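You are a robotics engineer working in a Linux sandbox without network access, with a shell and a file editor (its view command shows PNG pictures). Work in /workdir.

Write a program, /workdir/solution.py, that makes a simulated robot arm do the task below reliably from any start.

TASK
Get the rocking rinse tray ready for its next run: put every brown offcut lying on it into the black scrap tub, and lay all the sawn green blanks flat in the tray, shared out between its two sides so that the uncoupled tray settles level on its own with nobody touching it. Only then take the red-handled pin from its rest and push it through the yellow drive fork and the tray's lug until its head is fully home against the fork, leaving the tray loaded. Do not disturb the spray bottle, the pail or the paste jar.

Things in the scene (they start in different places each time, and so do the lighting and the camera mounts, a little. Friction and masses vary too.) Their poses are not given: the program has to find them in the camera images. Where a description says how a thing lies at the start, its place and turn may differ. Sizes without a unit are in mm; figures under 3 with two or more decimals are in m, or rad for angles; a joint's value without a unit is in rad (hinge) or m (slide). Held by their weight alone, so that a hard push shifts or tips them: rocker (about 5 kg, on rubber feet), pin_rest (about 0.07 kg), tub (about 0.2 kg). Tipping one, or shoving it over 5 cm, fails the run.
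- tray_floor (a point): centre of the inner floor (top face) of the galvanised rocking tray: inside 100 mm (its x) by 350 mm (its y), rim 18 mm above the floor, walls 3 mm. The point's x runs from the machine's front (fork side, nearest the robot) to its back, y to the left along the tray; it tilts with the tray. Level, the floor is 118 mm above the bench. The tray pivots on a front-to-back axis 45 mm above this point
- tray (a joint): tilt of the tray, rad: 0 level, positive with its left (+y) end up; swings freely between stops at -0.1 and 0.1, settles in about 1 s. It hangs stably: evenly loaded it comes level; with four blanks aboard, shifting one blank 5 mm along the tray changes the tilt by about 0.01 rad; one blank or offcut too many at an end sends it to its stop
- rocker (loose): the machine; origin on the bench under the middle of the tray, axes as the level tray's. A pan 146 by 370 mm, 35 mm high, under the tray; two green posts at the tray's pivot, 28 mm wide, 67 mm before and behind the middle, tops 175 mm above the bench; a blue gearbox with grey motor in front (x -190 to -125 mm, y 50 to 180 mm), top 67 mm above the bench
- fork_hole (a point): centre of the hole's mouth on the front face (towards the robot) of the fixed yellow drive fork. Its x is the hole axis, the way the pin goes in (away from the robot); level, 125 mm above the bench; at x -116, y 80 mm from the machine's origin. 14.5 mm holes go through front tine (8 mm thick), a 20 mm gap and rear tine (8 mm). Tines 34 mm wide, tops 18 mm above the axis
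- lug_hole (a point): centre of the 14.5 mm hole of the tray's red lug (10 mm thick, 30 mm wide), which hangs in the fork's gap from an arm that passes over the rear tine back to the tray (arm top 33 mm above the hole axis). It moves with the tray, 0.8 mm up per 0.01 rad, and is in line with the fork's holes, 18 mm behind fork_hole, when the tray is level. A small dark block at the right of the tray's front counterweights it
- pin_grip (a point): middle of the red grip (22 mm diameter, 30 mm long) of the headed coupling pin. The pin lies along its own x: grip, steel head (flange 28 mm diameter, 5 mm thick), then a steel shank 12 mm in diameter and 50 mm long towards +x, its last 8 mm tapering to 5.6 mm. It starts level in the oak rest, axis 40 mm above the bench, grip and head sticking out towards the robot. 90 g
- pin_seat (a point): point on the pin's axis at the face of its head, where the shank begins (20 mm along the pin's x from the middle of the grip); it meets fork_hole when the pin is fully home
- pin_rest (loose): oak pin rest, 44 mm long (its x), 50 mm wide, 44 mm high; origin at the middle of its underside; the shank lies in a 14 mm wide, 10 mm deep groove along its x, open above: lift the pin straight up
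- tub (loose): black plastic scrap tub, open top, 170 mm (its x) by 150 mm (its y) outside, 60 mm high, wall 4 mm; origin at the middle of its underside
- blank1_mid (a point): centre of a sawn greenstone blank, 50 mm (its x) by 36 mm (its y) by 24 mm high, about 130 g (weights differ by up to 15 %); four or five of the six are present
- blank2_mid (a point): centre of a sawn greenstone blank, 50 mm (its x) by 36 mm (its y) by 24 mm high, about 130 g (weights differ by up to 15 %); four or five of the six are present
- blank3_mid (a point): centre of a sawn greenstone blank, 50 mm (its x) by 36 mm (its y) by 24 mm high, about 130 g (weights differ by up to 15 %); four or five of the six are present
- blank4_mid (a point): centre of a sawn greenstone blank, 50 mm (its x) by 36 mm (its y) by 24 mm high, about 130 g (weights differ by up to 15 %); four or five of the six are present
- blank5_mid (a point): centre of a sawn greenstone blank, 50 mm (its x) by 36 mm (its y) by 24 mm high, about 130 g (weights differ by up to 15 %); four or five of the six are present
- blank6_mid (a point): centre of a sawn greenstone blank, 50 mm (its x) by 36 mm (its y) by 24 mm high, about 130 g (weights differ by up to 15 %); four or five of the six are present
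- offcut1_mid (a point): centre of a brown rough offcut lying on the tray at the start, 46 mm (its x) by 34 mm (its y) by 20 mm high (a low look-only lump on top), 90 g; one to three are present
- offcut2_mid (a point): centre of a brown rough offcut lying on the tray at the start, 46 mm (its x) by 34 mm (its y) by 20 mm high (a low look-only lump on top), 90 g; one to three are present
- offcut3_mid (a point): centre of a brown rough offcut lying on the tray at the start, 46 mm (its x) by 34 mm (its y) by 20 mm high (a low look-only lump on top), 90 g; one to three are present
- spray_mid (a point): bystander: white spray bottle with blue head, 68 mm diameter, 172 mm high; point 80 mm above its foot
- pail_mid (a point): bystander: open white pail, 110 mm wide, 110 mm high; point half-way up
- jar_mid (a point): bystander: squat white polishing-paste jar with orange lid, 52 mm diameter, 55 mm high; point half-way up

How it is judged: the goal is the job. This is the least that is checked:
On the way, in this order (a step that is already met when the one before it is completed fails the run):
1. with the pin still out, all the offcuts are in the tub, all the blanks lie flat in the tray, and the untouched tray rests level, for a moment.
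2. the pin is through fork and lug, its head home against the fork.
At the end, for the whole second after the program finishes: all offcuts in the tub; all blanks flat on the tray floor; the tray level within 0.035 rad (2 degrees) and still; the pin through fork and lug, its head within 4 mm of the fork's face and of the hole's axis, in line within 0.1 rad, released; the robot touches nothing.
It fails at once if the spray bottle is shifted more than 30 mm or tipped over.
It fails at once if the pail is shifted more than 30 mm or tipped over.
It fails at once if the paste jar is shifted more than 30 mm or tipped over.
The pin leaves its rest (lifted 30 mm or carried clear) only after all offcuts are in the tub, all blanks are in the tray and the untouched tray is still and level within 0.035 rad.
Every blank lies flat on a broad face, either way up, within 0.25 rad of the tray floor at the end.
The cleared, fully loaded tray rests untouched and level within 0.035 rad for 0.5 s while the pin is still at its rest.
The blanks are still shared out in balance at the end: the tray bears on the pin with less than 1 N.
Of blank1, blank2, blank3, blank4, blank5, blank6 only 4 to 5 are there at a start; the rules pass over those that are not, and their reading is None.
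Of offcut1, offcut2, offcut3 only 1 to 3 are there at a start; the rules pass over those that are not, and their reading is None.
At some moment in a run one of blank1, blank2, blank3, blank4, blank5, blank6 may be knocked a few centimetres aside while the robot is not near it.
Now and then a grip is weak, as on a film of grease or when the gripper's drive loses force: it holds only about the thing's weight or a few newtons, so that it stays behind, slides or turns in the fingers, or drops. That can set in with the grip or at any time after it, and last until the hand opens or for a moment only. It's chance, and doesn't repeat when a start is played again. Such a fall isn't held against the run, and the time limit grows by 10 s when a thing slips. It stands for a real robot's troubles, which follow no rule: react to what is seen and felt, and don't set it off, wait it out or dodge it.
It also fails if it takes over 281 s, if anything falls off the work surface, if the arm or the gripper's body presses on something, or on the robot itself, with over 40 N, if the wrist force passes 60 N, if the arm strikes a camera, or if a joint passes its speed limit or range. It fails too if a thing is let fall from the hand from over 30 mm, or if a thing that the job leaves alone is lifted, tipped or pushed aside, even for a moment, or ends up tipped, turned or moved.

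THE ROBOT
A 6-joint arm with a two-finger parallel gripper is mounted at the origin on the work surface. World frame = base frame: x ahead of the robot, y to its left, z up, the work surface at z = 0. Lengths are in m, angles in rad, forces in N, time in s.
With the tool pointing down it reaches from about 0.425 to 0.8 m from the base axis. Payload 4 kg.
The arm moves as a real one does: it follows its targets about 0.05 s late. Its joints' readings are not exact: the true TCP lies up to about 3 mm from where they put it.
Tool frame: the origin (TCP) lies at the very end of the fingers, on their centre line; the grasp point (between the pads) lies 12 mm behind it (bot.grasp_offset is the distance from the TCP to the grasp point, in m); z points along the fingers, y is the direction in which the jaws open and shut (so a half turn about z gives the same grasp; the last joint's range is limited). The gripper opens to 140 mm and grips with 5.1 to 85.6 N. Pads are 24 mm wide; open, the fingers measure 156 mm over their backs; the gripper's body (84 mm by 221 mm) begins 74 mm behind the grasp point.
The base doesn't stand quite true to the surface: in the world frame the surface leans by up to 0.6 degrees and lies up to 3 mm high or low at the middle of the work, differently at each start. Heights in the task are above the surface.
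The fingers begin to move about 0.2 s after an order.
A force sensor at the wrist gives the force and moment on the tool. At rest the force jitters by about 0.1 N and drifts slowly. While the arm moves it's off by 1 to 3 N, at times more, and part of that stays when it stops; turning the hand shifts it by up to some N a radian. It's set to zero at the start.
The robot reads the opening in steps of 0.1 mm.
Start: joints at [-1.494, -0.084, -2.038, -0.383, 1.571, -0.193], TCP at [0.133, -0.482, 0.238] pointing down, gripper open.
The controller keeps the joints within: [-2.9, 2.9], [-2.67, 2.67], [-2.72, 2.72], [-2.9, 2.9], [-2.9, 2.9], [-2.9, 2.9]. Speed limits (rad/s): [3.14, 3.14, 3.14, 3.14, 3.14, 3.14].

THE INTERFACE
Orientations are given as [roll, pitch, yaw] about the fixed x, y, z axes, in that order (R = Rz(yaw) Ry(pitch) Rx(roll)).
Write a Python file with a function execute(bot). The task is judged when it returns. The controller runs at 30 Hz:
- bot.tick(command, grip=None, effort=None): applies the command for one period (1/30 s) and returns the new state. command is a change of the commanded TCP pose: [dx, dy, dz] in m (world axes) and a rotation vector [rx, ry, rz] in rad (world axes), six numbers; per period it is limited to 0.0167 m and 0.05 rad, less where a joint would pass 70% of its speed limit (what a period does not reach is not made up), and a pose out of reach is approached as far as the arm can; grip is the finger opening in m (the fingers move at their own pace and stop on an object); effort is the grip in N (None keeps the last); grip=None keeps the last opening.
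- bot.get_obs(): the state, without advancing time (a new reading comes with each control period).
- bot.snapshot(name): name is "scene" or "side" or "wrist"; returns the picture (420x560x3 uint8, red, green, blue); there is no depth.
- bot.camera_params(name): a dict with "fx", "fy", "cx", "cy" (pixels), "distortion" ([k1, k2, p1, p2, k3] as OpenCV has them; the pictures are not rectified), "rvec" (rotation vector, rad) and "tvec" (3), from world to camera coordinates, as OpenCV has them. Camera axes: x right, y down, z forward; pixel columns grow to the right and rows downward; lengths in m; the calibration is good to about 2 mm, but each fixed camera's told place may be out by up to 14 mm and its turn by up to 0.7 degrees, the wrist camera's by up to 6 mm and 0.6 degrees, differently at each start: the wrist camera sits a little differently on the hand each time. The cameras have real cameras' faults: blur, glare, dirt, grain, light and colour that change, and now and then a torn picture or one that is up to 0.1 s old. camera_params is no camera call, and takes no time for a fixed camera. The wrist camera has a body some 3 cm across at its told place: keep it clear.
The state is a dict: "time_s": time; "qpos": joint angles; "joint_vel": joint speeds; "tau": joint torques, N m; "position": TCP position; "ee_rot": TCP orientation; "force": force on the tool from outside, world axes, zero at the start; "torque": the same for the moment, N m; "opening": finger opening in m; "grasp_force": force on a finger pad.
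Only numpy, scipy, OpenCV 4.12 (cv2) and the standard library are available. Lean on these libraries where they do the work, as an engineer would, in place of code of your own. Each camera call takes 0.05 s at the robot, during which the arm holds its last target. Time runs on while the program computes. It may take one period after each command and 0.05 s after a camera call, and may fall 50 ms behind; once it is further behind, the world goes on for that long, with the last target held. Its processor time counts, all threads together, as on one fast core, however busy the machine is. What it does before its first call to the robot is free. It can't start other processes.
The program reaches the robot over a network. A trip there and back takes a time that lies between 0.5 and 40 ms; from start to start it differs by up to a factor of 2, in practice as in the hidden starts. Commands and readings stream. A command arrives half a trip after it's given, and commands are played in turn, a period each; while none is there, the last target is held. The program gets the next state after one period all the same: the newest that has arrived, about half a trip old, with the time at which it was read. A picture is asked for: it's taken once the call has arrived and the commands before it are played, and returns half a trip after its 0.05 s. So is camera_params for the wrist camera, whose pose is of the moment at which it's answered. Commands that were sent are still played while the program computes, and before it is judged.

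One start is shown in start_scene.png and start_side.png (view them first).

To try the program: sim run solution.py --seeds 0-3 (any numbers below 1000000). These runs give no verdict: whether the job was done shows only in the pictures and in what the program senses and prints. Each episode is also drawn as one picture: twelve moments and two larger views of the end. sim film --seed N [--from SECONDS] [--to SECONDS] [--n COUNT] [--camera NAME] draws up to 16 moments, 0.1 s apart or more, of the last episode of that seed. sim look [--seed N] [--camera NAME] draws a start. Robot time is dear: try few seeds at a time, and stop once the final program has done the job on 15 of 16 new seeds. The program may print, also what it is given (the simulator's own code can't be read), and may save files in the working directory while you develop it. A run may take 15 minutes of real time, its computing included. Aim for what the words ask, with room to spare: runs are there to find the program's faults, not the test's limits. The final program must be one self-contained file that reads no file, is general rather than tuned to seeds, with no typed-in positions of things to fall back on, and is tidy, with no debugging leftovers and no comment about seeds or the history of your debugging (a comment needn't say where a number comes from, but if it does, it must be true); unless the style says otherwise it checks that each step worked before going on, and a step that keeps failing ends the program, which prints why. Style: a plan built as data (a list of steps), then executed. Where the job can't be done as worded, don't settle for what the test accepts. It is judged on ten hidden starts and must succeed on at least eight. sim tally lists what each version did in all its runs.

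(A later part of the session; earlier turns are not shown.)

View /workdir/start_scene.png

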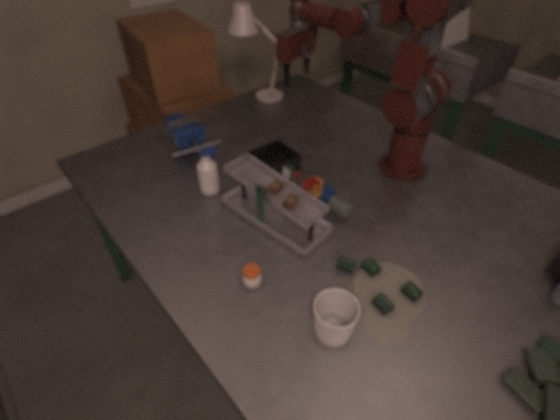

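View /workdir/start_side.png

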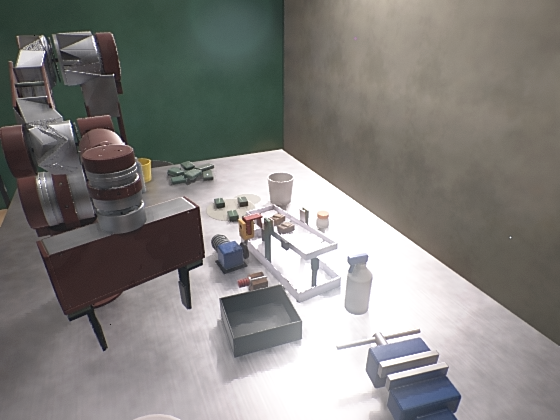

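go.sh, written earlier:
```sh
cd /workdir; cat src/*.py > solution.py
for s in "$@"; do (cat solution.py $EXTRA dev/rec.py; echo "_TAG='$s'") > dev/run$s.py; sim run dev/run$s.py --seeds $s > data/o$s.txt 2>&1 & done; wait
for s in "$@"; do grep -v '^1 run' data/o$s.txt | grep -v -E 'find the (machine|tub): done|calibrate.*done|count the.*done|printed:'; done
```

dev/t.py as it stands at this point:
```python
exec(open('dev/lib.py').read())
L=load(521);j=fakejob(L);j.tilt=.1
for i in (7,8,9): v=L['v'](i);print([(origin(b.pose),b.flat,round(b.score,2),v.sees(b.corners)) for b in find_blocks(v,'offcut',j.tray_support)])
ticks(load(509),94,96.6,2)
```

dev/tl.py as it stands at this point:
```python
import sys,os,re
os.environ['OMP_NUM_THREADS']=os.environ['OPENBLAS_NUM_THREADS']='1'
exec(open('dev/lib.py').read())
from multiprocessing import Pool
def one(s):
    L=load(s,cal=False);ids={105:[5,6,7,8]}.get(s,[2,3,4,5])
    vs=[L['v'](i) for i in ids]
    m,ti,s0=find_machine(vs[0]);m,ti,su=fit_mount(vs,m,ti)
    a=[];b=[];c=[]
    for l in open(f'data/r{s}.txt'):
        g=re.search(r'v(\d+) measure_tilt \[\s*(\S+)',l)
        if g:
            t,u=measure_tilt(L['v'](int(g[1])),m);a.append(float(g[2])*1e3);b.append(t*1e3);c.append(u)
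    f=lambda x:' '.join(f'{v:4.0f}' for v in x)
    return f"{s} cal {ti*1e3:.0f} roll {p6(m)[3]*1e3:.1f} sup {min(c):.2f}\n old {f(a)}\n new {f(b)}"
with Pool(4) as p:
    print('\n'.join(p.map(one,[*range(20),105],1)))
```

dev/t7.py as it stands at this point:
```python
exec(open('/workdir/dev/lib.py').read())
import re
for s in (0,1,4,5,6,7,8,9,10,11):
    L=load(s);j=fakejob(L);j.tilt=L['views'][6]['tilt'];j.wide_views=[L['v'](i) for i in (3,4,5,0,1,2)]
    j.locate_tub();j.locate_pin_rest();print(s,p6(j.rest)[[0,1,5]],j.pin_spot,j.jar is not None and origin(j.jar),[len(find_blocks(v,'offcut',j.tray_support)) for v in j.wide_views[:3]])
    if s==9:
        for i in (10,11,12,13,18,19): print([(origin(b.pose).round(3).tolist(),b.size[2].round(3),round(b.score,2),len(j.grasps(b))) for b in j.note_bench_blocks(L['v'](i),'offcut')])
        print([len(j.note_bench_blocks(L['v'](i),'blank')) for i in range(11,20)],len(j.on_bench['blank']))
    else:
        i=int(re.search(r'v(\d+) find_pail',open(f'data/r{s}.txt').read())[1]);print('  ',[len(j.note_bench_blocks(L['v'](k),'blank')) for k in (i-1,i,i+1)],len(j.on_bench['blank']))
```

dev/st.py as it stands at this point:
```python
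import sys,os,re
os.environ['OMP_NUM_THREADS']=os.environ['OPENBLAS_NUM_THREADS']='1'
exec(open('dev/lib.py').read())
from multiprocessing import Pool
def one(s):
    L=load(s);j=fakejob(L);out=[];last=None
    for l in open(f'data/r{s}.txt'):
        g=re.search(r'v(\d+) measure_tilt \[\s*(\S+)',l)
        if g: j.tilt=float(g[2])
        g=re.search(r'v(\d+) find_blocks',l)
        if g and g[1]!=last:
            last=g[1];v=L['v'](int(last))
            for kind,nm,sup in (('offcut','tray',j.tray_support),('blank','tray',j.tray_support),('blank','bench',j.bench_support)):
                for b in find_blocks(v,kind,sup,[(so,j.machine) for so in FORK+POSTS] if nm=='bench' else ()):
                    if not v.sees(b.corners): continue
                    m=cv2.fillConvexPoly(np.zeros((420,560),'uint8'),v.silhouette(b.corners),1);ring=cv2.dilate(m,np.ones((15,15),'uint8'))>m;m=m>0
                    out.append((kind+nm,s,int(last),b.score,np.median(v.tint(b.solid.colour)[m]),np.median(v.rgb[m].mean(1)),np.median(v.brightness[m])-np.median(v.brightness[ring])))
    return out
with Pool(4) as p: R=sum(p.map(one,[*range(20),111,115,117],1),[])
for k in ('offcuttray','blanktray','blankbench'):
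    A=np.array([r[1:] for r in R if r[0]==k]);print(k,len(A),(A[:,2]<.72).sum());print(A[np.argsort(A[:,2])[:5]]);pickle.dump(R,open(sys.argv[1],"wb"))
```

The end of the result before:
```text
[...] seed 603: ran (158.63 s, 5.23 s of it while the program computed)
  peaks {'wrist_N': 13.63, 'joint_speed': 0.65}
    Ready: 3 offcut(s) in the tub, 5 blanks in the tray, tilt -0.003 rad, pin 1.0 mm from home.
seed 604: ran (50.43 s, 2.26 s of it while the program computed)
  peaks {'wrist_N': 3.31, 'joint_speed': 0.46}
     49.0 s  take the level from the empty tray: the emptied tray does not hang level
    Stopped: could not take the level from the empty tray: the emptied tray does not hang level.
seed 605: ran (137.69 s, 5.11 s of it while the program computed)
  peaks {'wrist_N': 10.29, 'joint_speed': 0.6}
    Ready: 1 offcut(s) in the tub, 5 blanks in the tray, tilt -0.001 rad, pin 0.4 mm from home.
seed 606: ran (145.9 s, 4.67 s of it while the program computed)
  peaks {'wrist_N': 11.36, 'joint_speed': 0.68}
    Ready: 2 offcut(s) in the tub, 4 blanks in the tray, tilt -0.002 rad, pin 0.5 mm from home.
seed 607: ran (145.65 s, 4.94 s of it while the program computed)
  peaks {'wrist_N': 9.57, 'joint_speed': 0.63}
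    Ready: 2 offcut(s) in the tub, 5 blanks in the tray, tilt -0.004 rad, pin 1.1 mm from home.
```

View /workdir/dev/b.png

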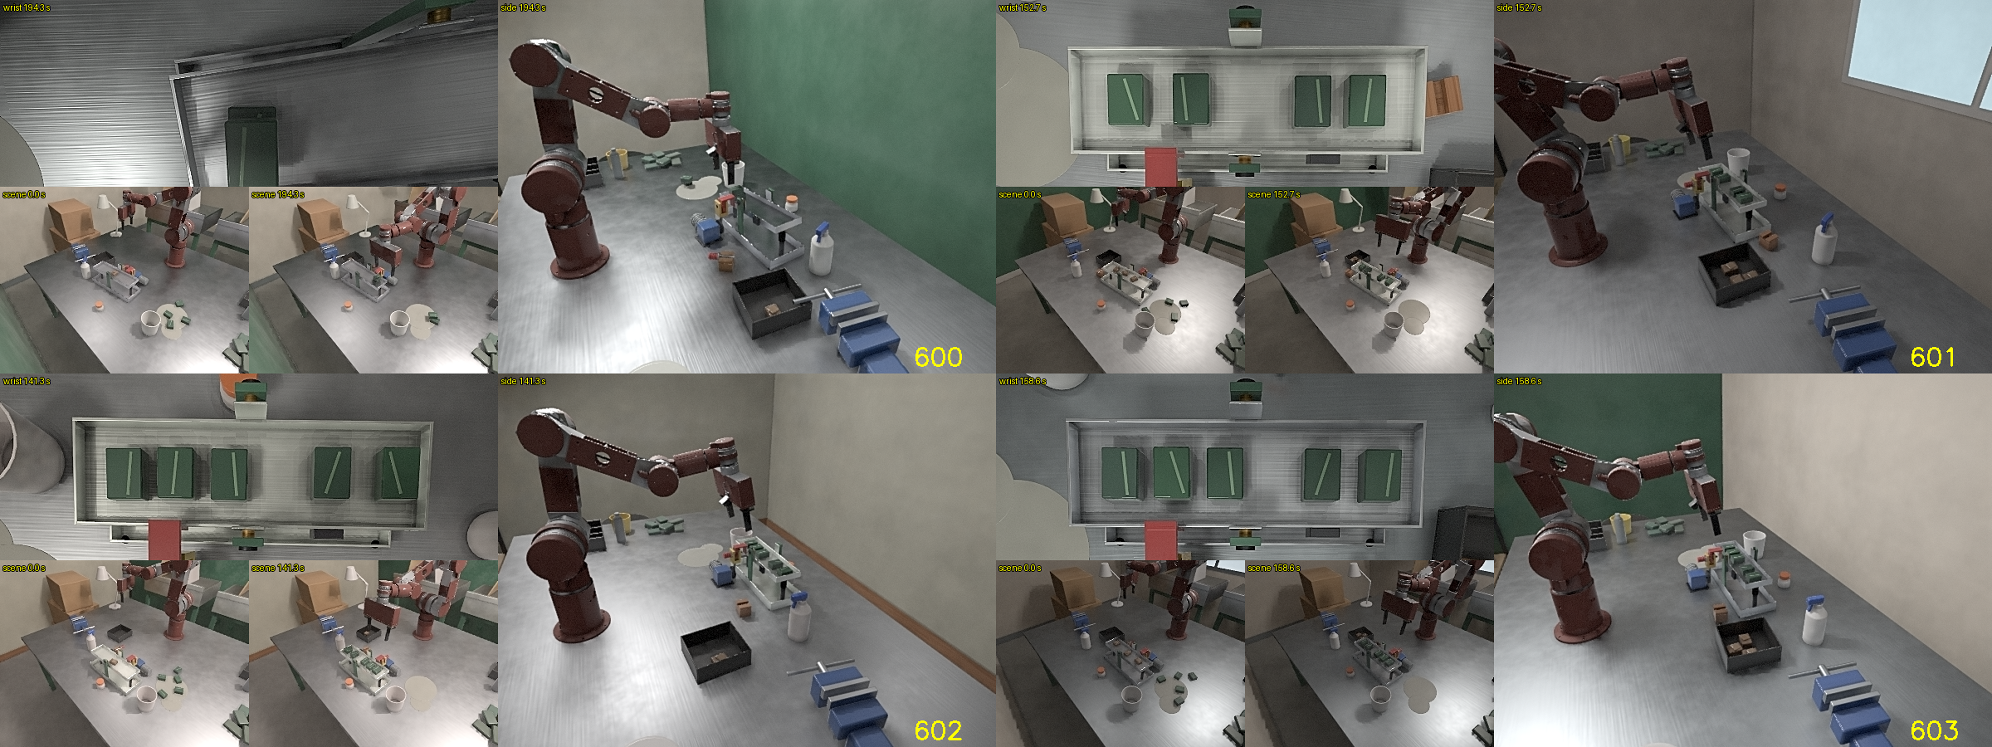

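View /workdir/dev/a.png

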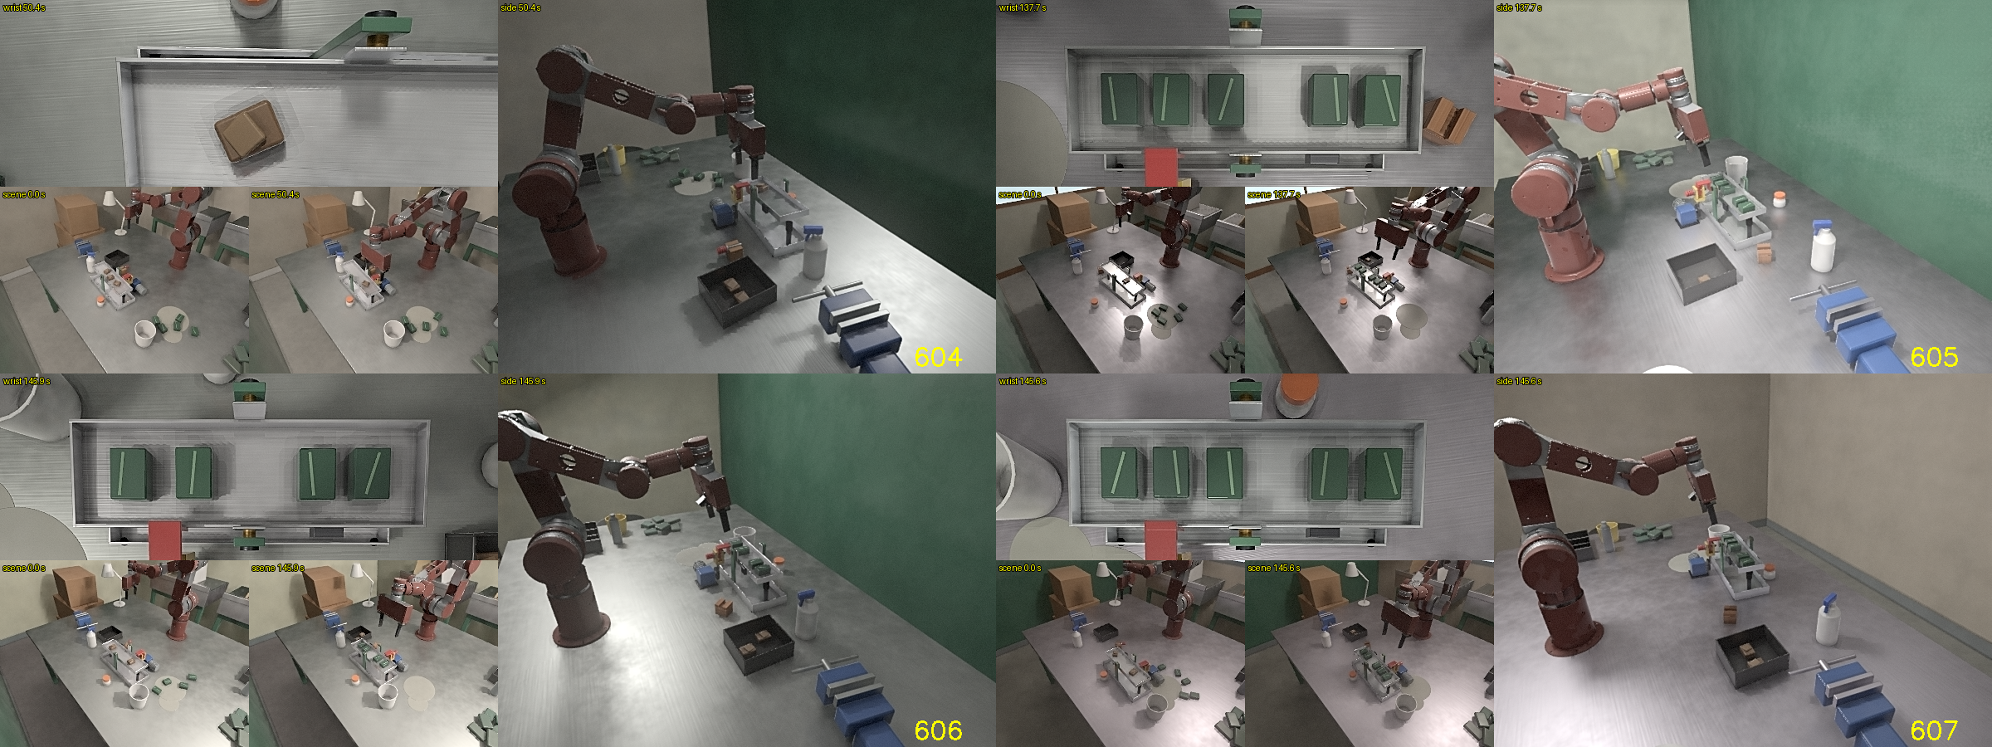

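```bash
cd /workdir && cp dev/short.py dev/s2.py; echo 'PLAN=PLAN[:8]+[PLAN[8]._replace(tries=2)]' >> dev/s2.py; EXTRA=dev/s2.py bash dev/go.sh 600 604 | grep -v '^     *[~Ft]'; grep -E 'find_blocks|pick' data/r600.txt data/r604.txt
```

```text
seed 600: ran (71.83 s, 3.02 s of it while the program computed)
  peaks (forces smoothed over 0.04 s; joint_speed as a share of its limit): {'wrist_N': 7.11, 'joint_speed': 0.58}
     13.0 s  find the pin in its rest: done
     33.4 s  put the offcuts in the tub: done
     33.4 s  take the level from the empty tray: done
     37.2 s  find the blanks: done
    Stopped: could not lay the blanks in the tray: its check never held.
seed 600 drawn, picture: /workdir/pics/film_134_600.png
seed 604: ran (104.43 s, 4.92 s of it while the program computed)
  peaks (forces smoothed over 0.04 s; joint_speed as a share of its limit): {'wrist_N': 3.31, 'joint_speed': 0.51}
     12.9 s  find the pin in its rest: done
     36.1 s  put the offcuts in the tub: the fingers closed to 1 mm, not 34 mm
     63.6 s  put the offcuts in the tub: the fingers closed to 1 mm, not 20 mm
     73.1 s  put the offcuts in the tub: the fingers closed to 1 mm, not 34 mm
     82.4 s  put the offcuts in the tub: the fingers closed to 1 mm, not 20 mm
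     95.0 s  put the offcuts in the tub: the fingers closed to 1 mm, not 20 mm
    102.9 s  put the offcuts in the tub: done
    102.9 s  take the level from the empty tray: the emptied tray does not hang level
    Stopped: could not take the level from the empty tray: the emptied tray does not hang level.
seed 604 drawn, picture: /workdir/pics/film_135_604.png
data/r600.txt:  15.2 v7 find_blocks 592,-138 y-2 h20 s0.88
data/r600.txt:  16.8 v8 find_blocks 593,-136 y-0 h20 s0.75
data/r600.txt:  18.3 v9 find_blocks 
data/r600.txt:  19.6 v10 find_blocks 593,-137 y-1 h20 s0.78
data/r600.txt:19.6 pick [0.5923, -0.1377, 0.1217, -0.0035, -0.0041, 0.0001] 0.054000000000000006 tilt 0.0007163368091151138
data/r600.txt:  31.0 v11 find_blocks 456,-494 y-340 h20 s0.86
data/r600.txt:  33.4 v13 find_blocks 
data/r600.txt:  37.2 v15 find_blocks 590,366 y500 h24 s0.79 | 540,310 y449 h50 s0.81
data/r600.txt:  37.2 v15 find_blocks 591,366 y500 h24 s0.88 | 538,313 y453 h24 s0.84 | 442,298 y449 h50 s0.79 | 499,407 y551 h50 s0.64
data/r600.txt:  39.0 v16 find_blocks 538,313 y453 h24 s0.87 | 443,301 y452 h24 s0.72
data/r600.txt:39.0 pick [0.4431, 0.3008, 0.0011, -0.001, -0.006, -0.6356] 0.05600000000000001 tilt 0.0
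data/r600.txt:  51.2 v18 find_blocks 
data/r600.txt:  52.7 v19 find_blocks 
data/r600.txt:  54.2 v20 find_blocks 
data/r600.txt:  55.5 v21 find_blocks 
data/r600.txt:  57.6 v22 find_blocks 590,366 y512 h24 s0.83 | 537,313 y466 h24 s0.93
data/r600.txt:57.6 pick [0.5375, 0.3129, 0.0015, -0.0046, -0.004, 0.0401] 0.07 tilt -0.1
data/r600.txt:  68.8 v24 find_blocks 587,-9 y130 h24 s0.65
data/r600.txt:  70.4 v25 find_blocks 580,-27 y113 h36 s0.68
data/r604.txt:  15.1 v7 find_blocks 652,-182 y-64 h20 s0.77 | 672,-113 y6 h20 s0.77 | 673,-41 y78 h20 s0.62
data/r604.txt:  16.7 v8 find_blocks 653,-182 y-64 h20 s0.78 | 674,-113 y6 h20 s0.80 | 680,-42 y77 h46 s0.73
data/r604.txt:16.7 pick [0.6721, -0.1134, 0.1259, -0.0245, 0.0046, -0.1253] 0.054000000000000006 tilt -0.026166620303032018
data/r604.txt:  27.4 v9 find_blocks 404,-419 y-316 h20 s0.75
data/r604.txt:  29.6 v11 find_blocks 652,-182 y-64 h20 s0.77 | 673,-41 y78 h20 s0.66
data/r604.txt:  31.1 v12 find_blocks 653,-182 y-64 h20 s0.80 | 680,-43 y77 h46 s0.74
data/r604.txt:31.1 pick [0.6798, -0.0425, 0.1442, -0.0197, 0.0155, 0.3595] 0.054000000000000006 tilt -0.026346872266648586
data/r604.txt:  38.8 v14 find_blocks 652,-182 y-64 h20 s0.77 | 673,-41 y78 h20 s0.64
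data/r604.txt:  40.4 v15 find_blocks 653,-182 y-64 h20 s0.79
data/r604.txt:40.4 pick [0.6519, -0.182, 0.1277, -0.0221, 0.0112, 0.1565] 0.054000000000000006 tilt -0.02608688179500216
data/r604.txt:  51.7 v16 find_blocks 402,-356 y-253 h20 s0.71 | 404,-419 y-316 h20 s0.75
data/r604.txt:  53.9 v18 find_blocks 673,-45 y77 h20 s0.66
data/r604.txt:  55.4 v19 find_blocks 
data/r604.txt:  57.1 v21 find_blocks 673,-45 y77 h20 s0.63
data/r604.txt:  58.6 v22 find_blocks 678,-47 y74 h46 s0.65
data/r604.txt:58.6 pick [0.6785, -0.0466, 0.1389, -0.0675, -0.0713, -0.9449] 0.04000000000000001 tilt -0.1
data/r604.txt:  66.7 v24 find_blocks 673,-45 y77 h20 s0.67
data/r604.txt:  68.2 v25 find_blocks 678,-47 y74 h46 s0.66
data/r604.txt:68.2 pick [0.6785, -0.0465, 0.1388, -0.0714, 0.0675, 0.623] 0.054000000000000006 tilt -0.1
data/r604.txt:  76.0 v27 find_blocks 673,-45 y77 h20 s0.62
data/r604.txt:  77.5 v28 find_blocks 678,-47 y74 h46 s0.69
data/r604.txt:77.5 pick [0.6808, -0.0497, 0.1398, -0.0739, -0.4203, -0.9174] 0.04000000000000001 tilt -0.1
data/r604.txt:  85.3 v30 find_blocks 673,-45 y77 h20 s0.64
data/r604.txt:  86.8 v31 find_blocks 
data/r604.txt:  88.5 v33 find_blocks 673,-45 y77 h20 s0.62
data/r604.txt:  90.0 v34 find_blocks 679,-47 y74 h46 s0.65
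data/r604.txt:90.0 pick [0.6763, -0.0432, 0.1393, -0.0693, 0.2772, -0.9779] 0.04000000000000001 tilt -0.1
data/r604.txt:  98.1 v36 find_blocks 673,-45 y77 h20 s0.62
data/r604.txt:  99.6 v37 find_blocks 
data/r604.txt: 101.3 v39 find_blocks 673,-45 y77 h20 s0.62
data/r604.txt: 102.9 v40 find_blocks
```

```bash
cd /workdir && cat > dev/t.py <<'E'
exec(open('dev/lib.py').read())
ims=[]
f0=fit_block
def fit_block(view,kind,patch,pixels,support,turns):
    b=f0(view,kind,patch,pixels,support,turns);B.append(b);print('  ',p6(b.pose)[[0,1,5]],len(turns),len(pixels),round(b.score,2));return b
for s,kind,i,p in ((600,'blank',18,(.587,-.02,.12)),(600,'blank',19,(.587,-.02,.12)),(600,'blank',21,(.587,-.02,.12)),(600,'blank',15,(.44,.3,.02)),(600,'blank',16,(.44,.3,.02)),(604,'offcut',7,(.673,-.04,.13)),(604,'offcut',8,(.673,-.04,.13)),(604,'offcut',19,(.673,-.04,.13)),(307,'blank',29,(.629,-.032,.13)),(401,'offcut',10,(.612,-.245,.13)),(510,'offcut',7,(.567,.037,.13)),(507,'offcut',7,(.678,.162,.13))):
    L=load(s);j=fakejob(L);j.tilt=L['views'][min(i+1,len(L['views'])-1)]['tilt']
    v=L['v'](i);B=[];print(s,i);find_blocks(v,kind,j.tray_support if p[2]>.1 else j.bench_support);col=POSTURES[kind][0].colour
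    im=draw(v,[([b.solid],b.pose) for b in B],3,False);c=(v.project(np.array(p))*3).astype(int).clip(180,1500)
    t=cv2.cvtColor(cv2.resize((v.tint(col)*800).clip(0,255).astype('uint8'),None,fx=3,fy=3),8)
    for q in block_patches(v,col,()): cv2.drawContours(t,[x*3+1 for x in cv2.findContours(q.astype('uint8'),1,1)[0]],-1,(0,0,255))
    ims.append(np.vstack([x[c[1]-180:c[1]+180,c[0]-180:c[0]+180] for x in (im,t)]))
cv2.imwrite('dev/a.png',np.vstack([np.hstack(ims[:6]),np.hstack(ims[6:])]))
E
cp dev/t.py dev/hard.py; python3 dev/t.py
```

View /workdir/dev/a.png

```text
600 18
600 19
600 21
600 15
   [0.5906 0.3661 0.617 ] 1 813 0.88
   [0.5382 0.313  1.6169] 1 820 0.84
   [0.4419 0.298  2.516 ] 2 597 0.79
   [0.4985 0.407  1.7909] 1 454 0.64
600 16
   [0.538  0.3129 1.6239] 1 2487 0.87
   [0.4431 0.3009 2.506 ] 1 1632 0.72
604 7
   [ 0.652  -0.1818  0.154 ] 1 1806 0.77
   [ 0.6721 -0.1133  3.0163] 1 1764 0.77
   [ 0.6735 -0.0409  1.942 ] 1 1431 0.62
604 8
   [ 0.6533 -0.1819  0.2185] 1 3664 0.78
   [ 0.6737 -0.1128  2.9767] 1 3595 0.8
   [ 0.6802 -0.0424  1.9232] 1 2548 0.73
604 19
307 29
   [ 0.6072  0.1504 -2.9894] 1 2314 0.81
   [0.6217 0.0214 0.1335] 1 2343 0.89
   [ 0.601   0.2039 -3.0363] 2 2404 0.77
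   [ 0.6278 -0.0313 -3.0266] 1 1603 0.59
401 10
   [ 0.6033 -0.0443  1.4111] 1 2108 0.86
   [ 0.6153 -0.1159  0.2128] 1 2049 0.89
   [0.6372 0.0041 1.6508] 4 895 0.0
   [0.592  0.0304 0.1396] 4 891 0.0
510 7
   [ 0.5681 -0.0734  0.1248] 1 1886 0.84
   [0.5667 0.0373 3.0719] 2 1176 0.63
   [ 0.5674 -0.1743  2.0576] 1 1874 0.79
507 7
   [ 0.681  -0.0479  1.3958] 1 1948 0.84
   [0.6753 0.0767 2.9547] 1 1767 0.77
   [0.6777 0.1625 3.0257] 1 1794 0.78
```

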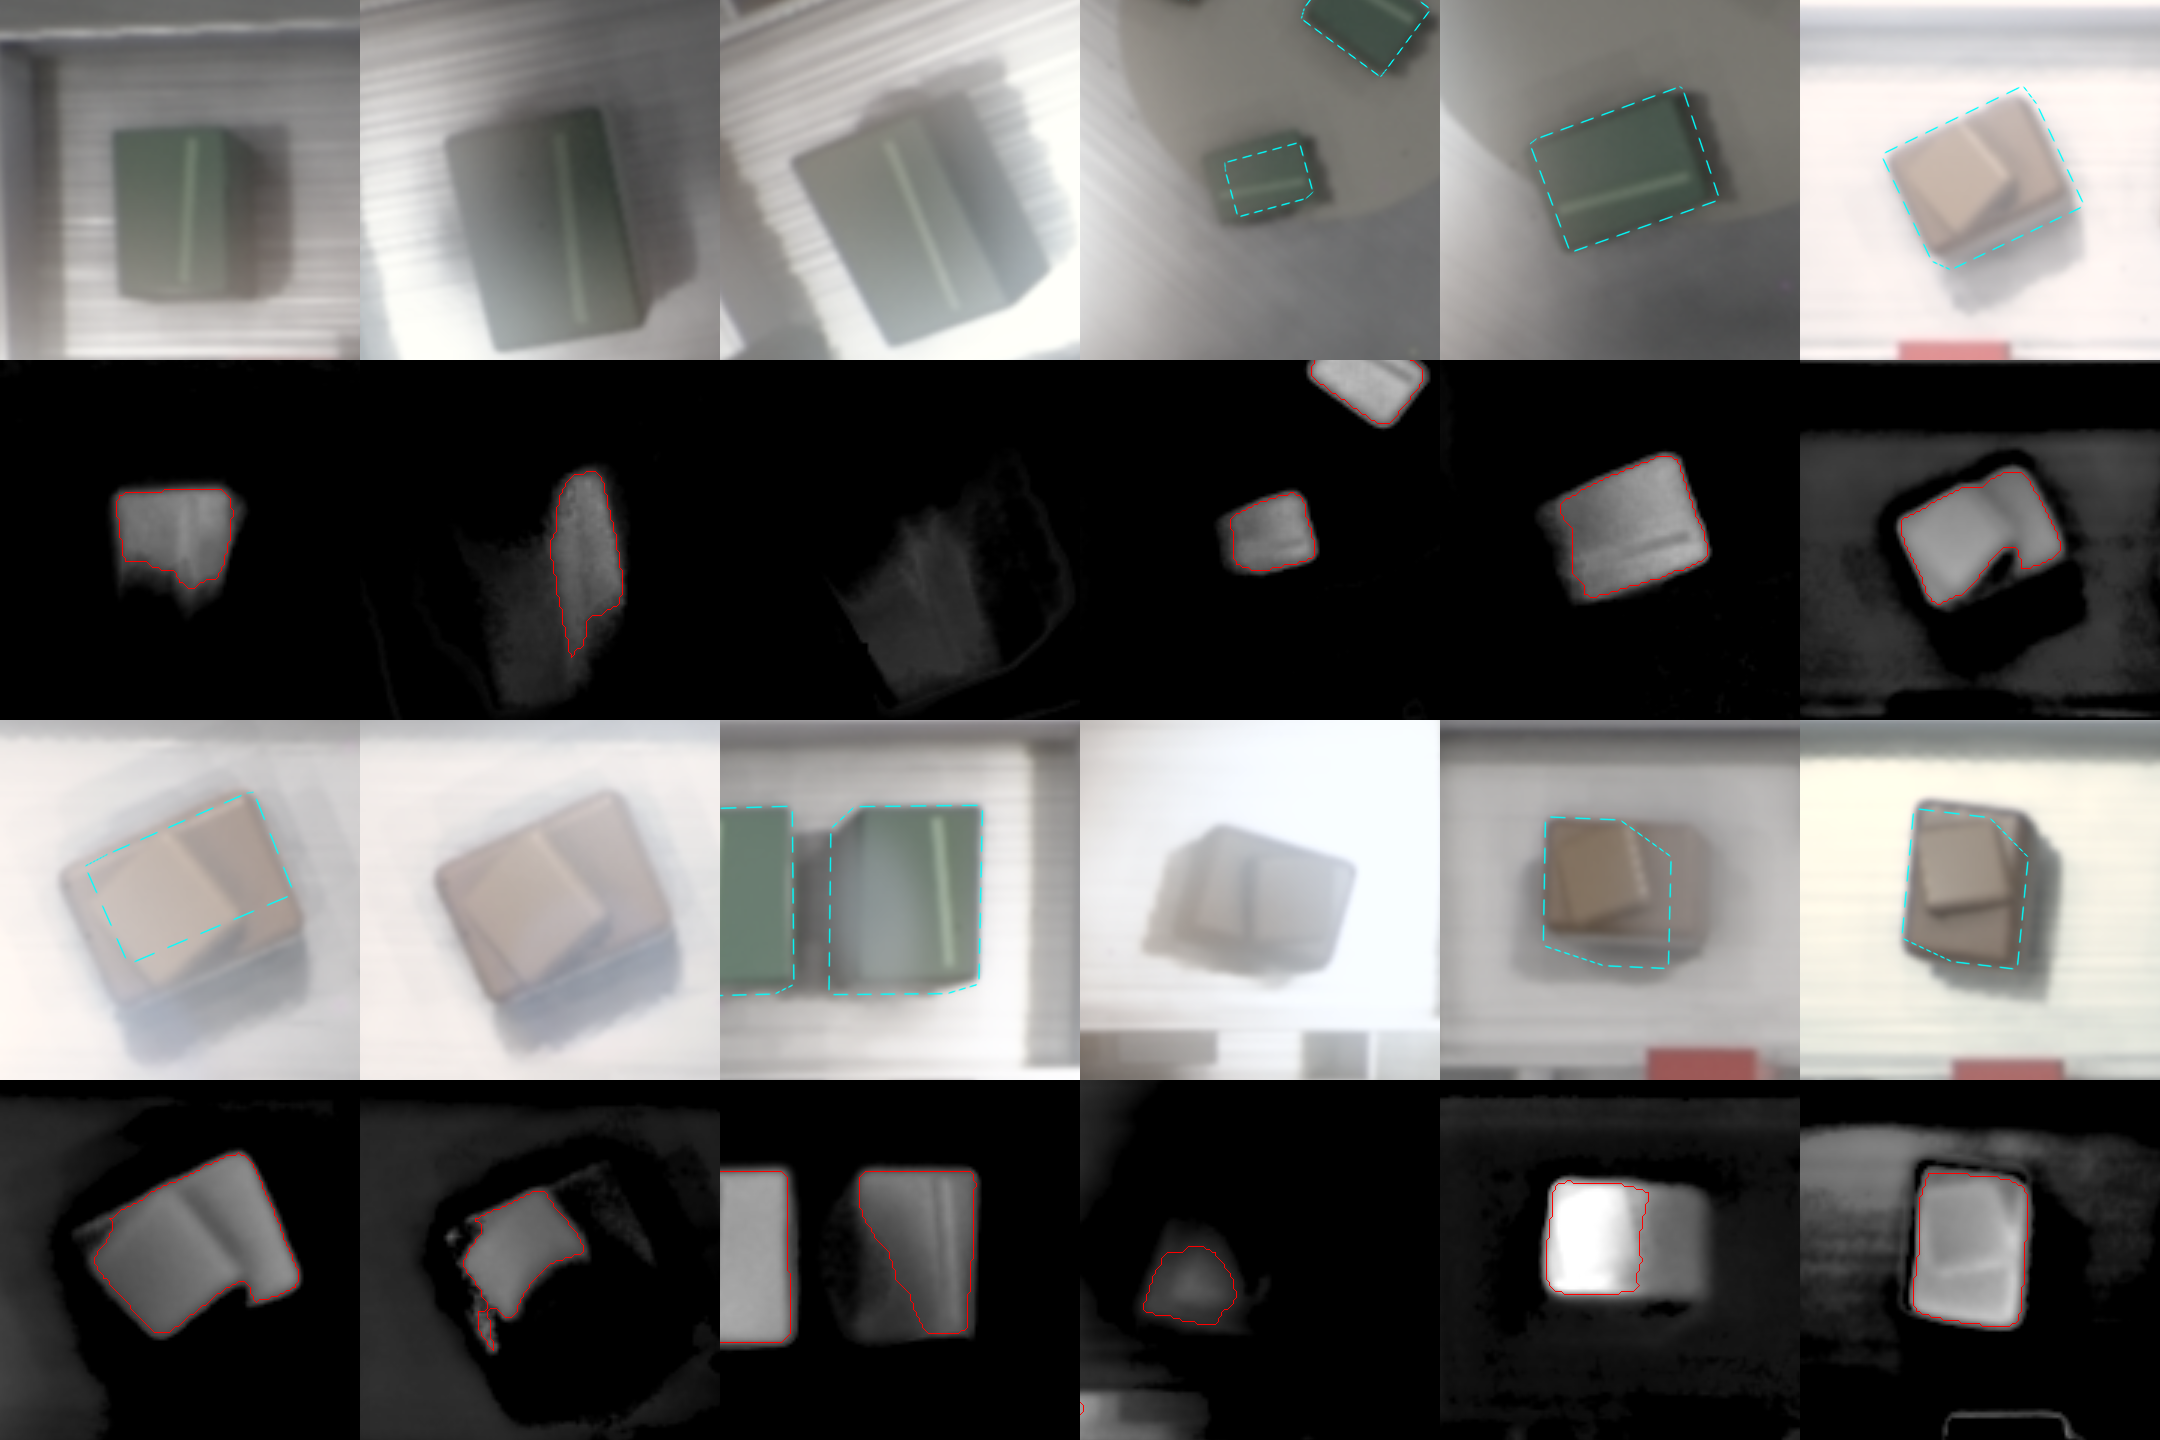

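```bash
cd /workdir && cat > dev/ol.py <<'E'
def fit_outline(view, kind, spot, dbg=False):
    solid = POSTURES[kind][0]
    length, width, height = (np.ptp(solid.corners, axis=0) / MM).round().astype(int)
    size, edge = 121, 32
    cells = np.array([[MM, 0, -(size // 2) * MM], [0, MM, -(size // 2) * MM], [0, 0, height * MM], [0, 0, 1]])
    likeness = view.likeness
    best = (0,None,None)
    for yaw in np.arange(0, np.pi, np.pi / 48):
        to_world = spot @ frame(yaw=yaw) @ cells
        plan = cv2.warpPerspective(likeness, view.camera.matrix @ inv(view.pose)[:3] @ to_world, (size, size),
                                   flags=cv2.INTER_LINEAR | cv2.WARP_INVERSE_MAP, borderMode=cv2.BORDER_REPLICATE)
        across, along = np.gradient(plan)
        weight = 1 / (np.hypot(along, across) + 0.03)
        ends, flanks = cv2.blur(along * weight, (1, width - 5)), cv2.blur(across * weight, (length - 5, 1))
        sides = np.array([sign * np.roll(s, sign * span // 2, axis)[edge:-edge, edge:-edge] for s, span, axis in ((ends, length, 1), (flanks, width, 0)) for sign in (1, -1)])
        scores = sides.mean(0)*.75+.25*sides.min(0)
        _, score, _, (column, row) = cv2.minMaxLoc(scores)
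        if score > best[0]:
            r,c=row+edge,column+edge
            inside=plan[r-width//2+3:r+width//2-2,c-length//2+3:c+length//2-2]
            best = (score, spot @ frame(yaw=yaw) @ frame((c-size//2)*MM,(r-size//2)*MM,height*MM/2), [*np.sort(sides[:,row,column]),np.median(inside)-np.percentile(plan,30)])
    return best
E
cat > dev/ev.py <<'E'
import sys,os,re
os.environ['OMP_NUM_THREADS']=os.environ['OPENBLAS_NUM_THREADS']='1'
exec(open('dev/lib.py').read());exec(open('dev/ol.py').read())
from multiprocessing import Pool
def one(s):
    L=load(s);j=fakejob(L);out=[];last=None;kind='offcut'
    for l in open(f'data/r{s}.txt'):
        if 'find_pail' in l: kind='blank'
        g=re.search(r'v(\d+) measure_tilt \[\s*(\S+)',l)
        if g: j.tilt=float(g[2])
        g=re.search(r'v(\d+) find_blocks',l)
        if g and g[1]!=last and int(g[1])>6:
            last=g[1];v=L['v'](int(last));col=POSTURES[kind][0].colour
            v.likeness=2.5*cv2.GaussianBlur(v.hsv[...,1]*np.cos(np.radians(v.hsv[...,0]-HUES[col][0])),(0,0),.8)-v.brightness
            B=[b for b in find_blocks(v,kind,j.tray_support) if b.flat and b.score>.72];F=[]
            for y in np.arange(-.135,.14,.045):
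                sp=j.tray@frame(y=y)
                if v.sees(origin(sp)): t=time.time();F.append(fit_outline(v,kind,sp));t=time.time()-t
            K=[]
            for sc,po,f in sorted(F,key=lambda f:-f[0]):
                if po is None or any(apart(origin(po),k)<.033 for k in K): continue
                K.append(origin(po))
                if not v.sees(apply(po,POSTURES[kind][0].corners)): continue
                b=nearest(B,origin(po),.033);d=p6(inv(b.pose)@po) if b else np.full(6,np.nan)
                im=draw(v,[([TOP_FACES[POSTURES[kind][0]]],po)],1,False);im=cv2.getRectSubPix(im,(130,130),tuple(v.project(origin(po))))
                out.append(([s,int(last),kind=='blank',sc,norm(d[:2])*1e3,abs(np.sin(d[5])),*f,t],im))
    return out
S=[0,1,2,3,4,5,6,7,8,10,11,*range(12,20),111,200,305,307,400,401,600,604,*range(500,524)]
with Pool(4) as p: R=sum(p.map(one,S,1),[])
A=np.array([r[0] for r in R]);m=~np.isnan(A[:,4]);print(m.sum(),(~m).sum())
print(np.percentile(A[m,3:],[0,1,5,50,95,99,100],axis=0))
U=sorted([r for r in R if np.isnan(r[0][4])],key=lambda r:-r[0][3])[:75]+sorted([r for r in R if not np.isnan(r[0][4])],key=lambda r:-r[0][4])[:15]
ims=[cv2.putText(cv2.putText(im,f"{a[3]:.2f} {a[6]:.2f} {a[10]:.1f}",(2,12),0,.45,(0,0,255)),f"{a[0]} {a[1]}",(2,126),0,.45,(0,0,255)) for a,im in U]
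cv2.imwrite('dev/a.png',np.vstack([np.hstack(ims[i:i+15]) for i in range(0,90,15)]))
E
python3 dev/ev.py
```

View /workdir/dev/a.png

```text
695 836
[[ 0.4314  0.0484  0.      0.0072  0.3695  0.5391  0.6371  0.1688  0.0156]
 [ 0.5336  0.0958  0.0002  0.2952  0.5339  0.6152  0.7262  0.602   0.016 ]
 [ 0.6214  0.1764  0.0004  0.4865  0.6391  0.7759  0.8175  0.7636  0.0165]
 [ 0.8268  0.6221  0.0079  0.7715  0.8487  0.8689  0.8893  1.0218  0.0184]
 [ 0.8817  2.8707  0.0658  0.8703  0.889   0.9069  0.919   1.3353  0.0218]
 [ 0.9025 18.7344  0.2208  0.8961  0.9029  0.9139  0.9255  1.4817  0.0232]
 [ 0.9095 32.4647  1.      0.8997  0.9117  0.9197  0.9315  1.812   0.0239]]
```

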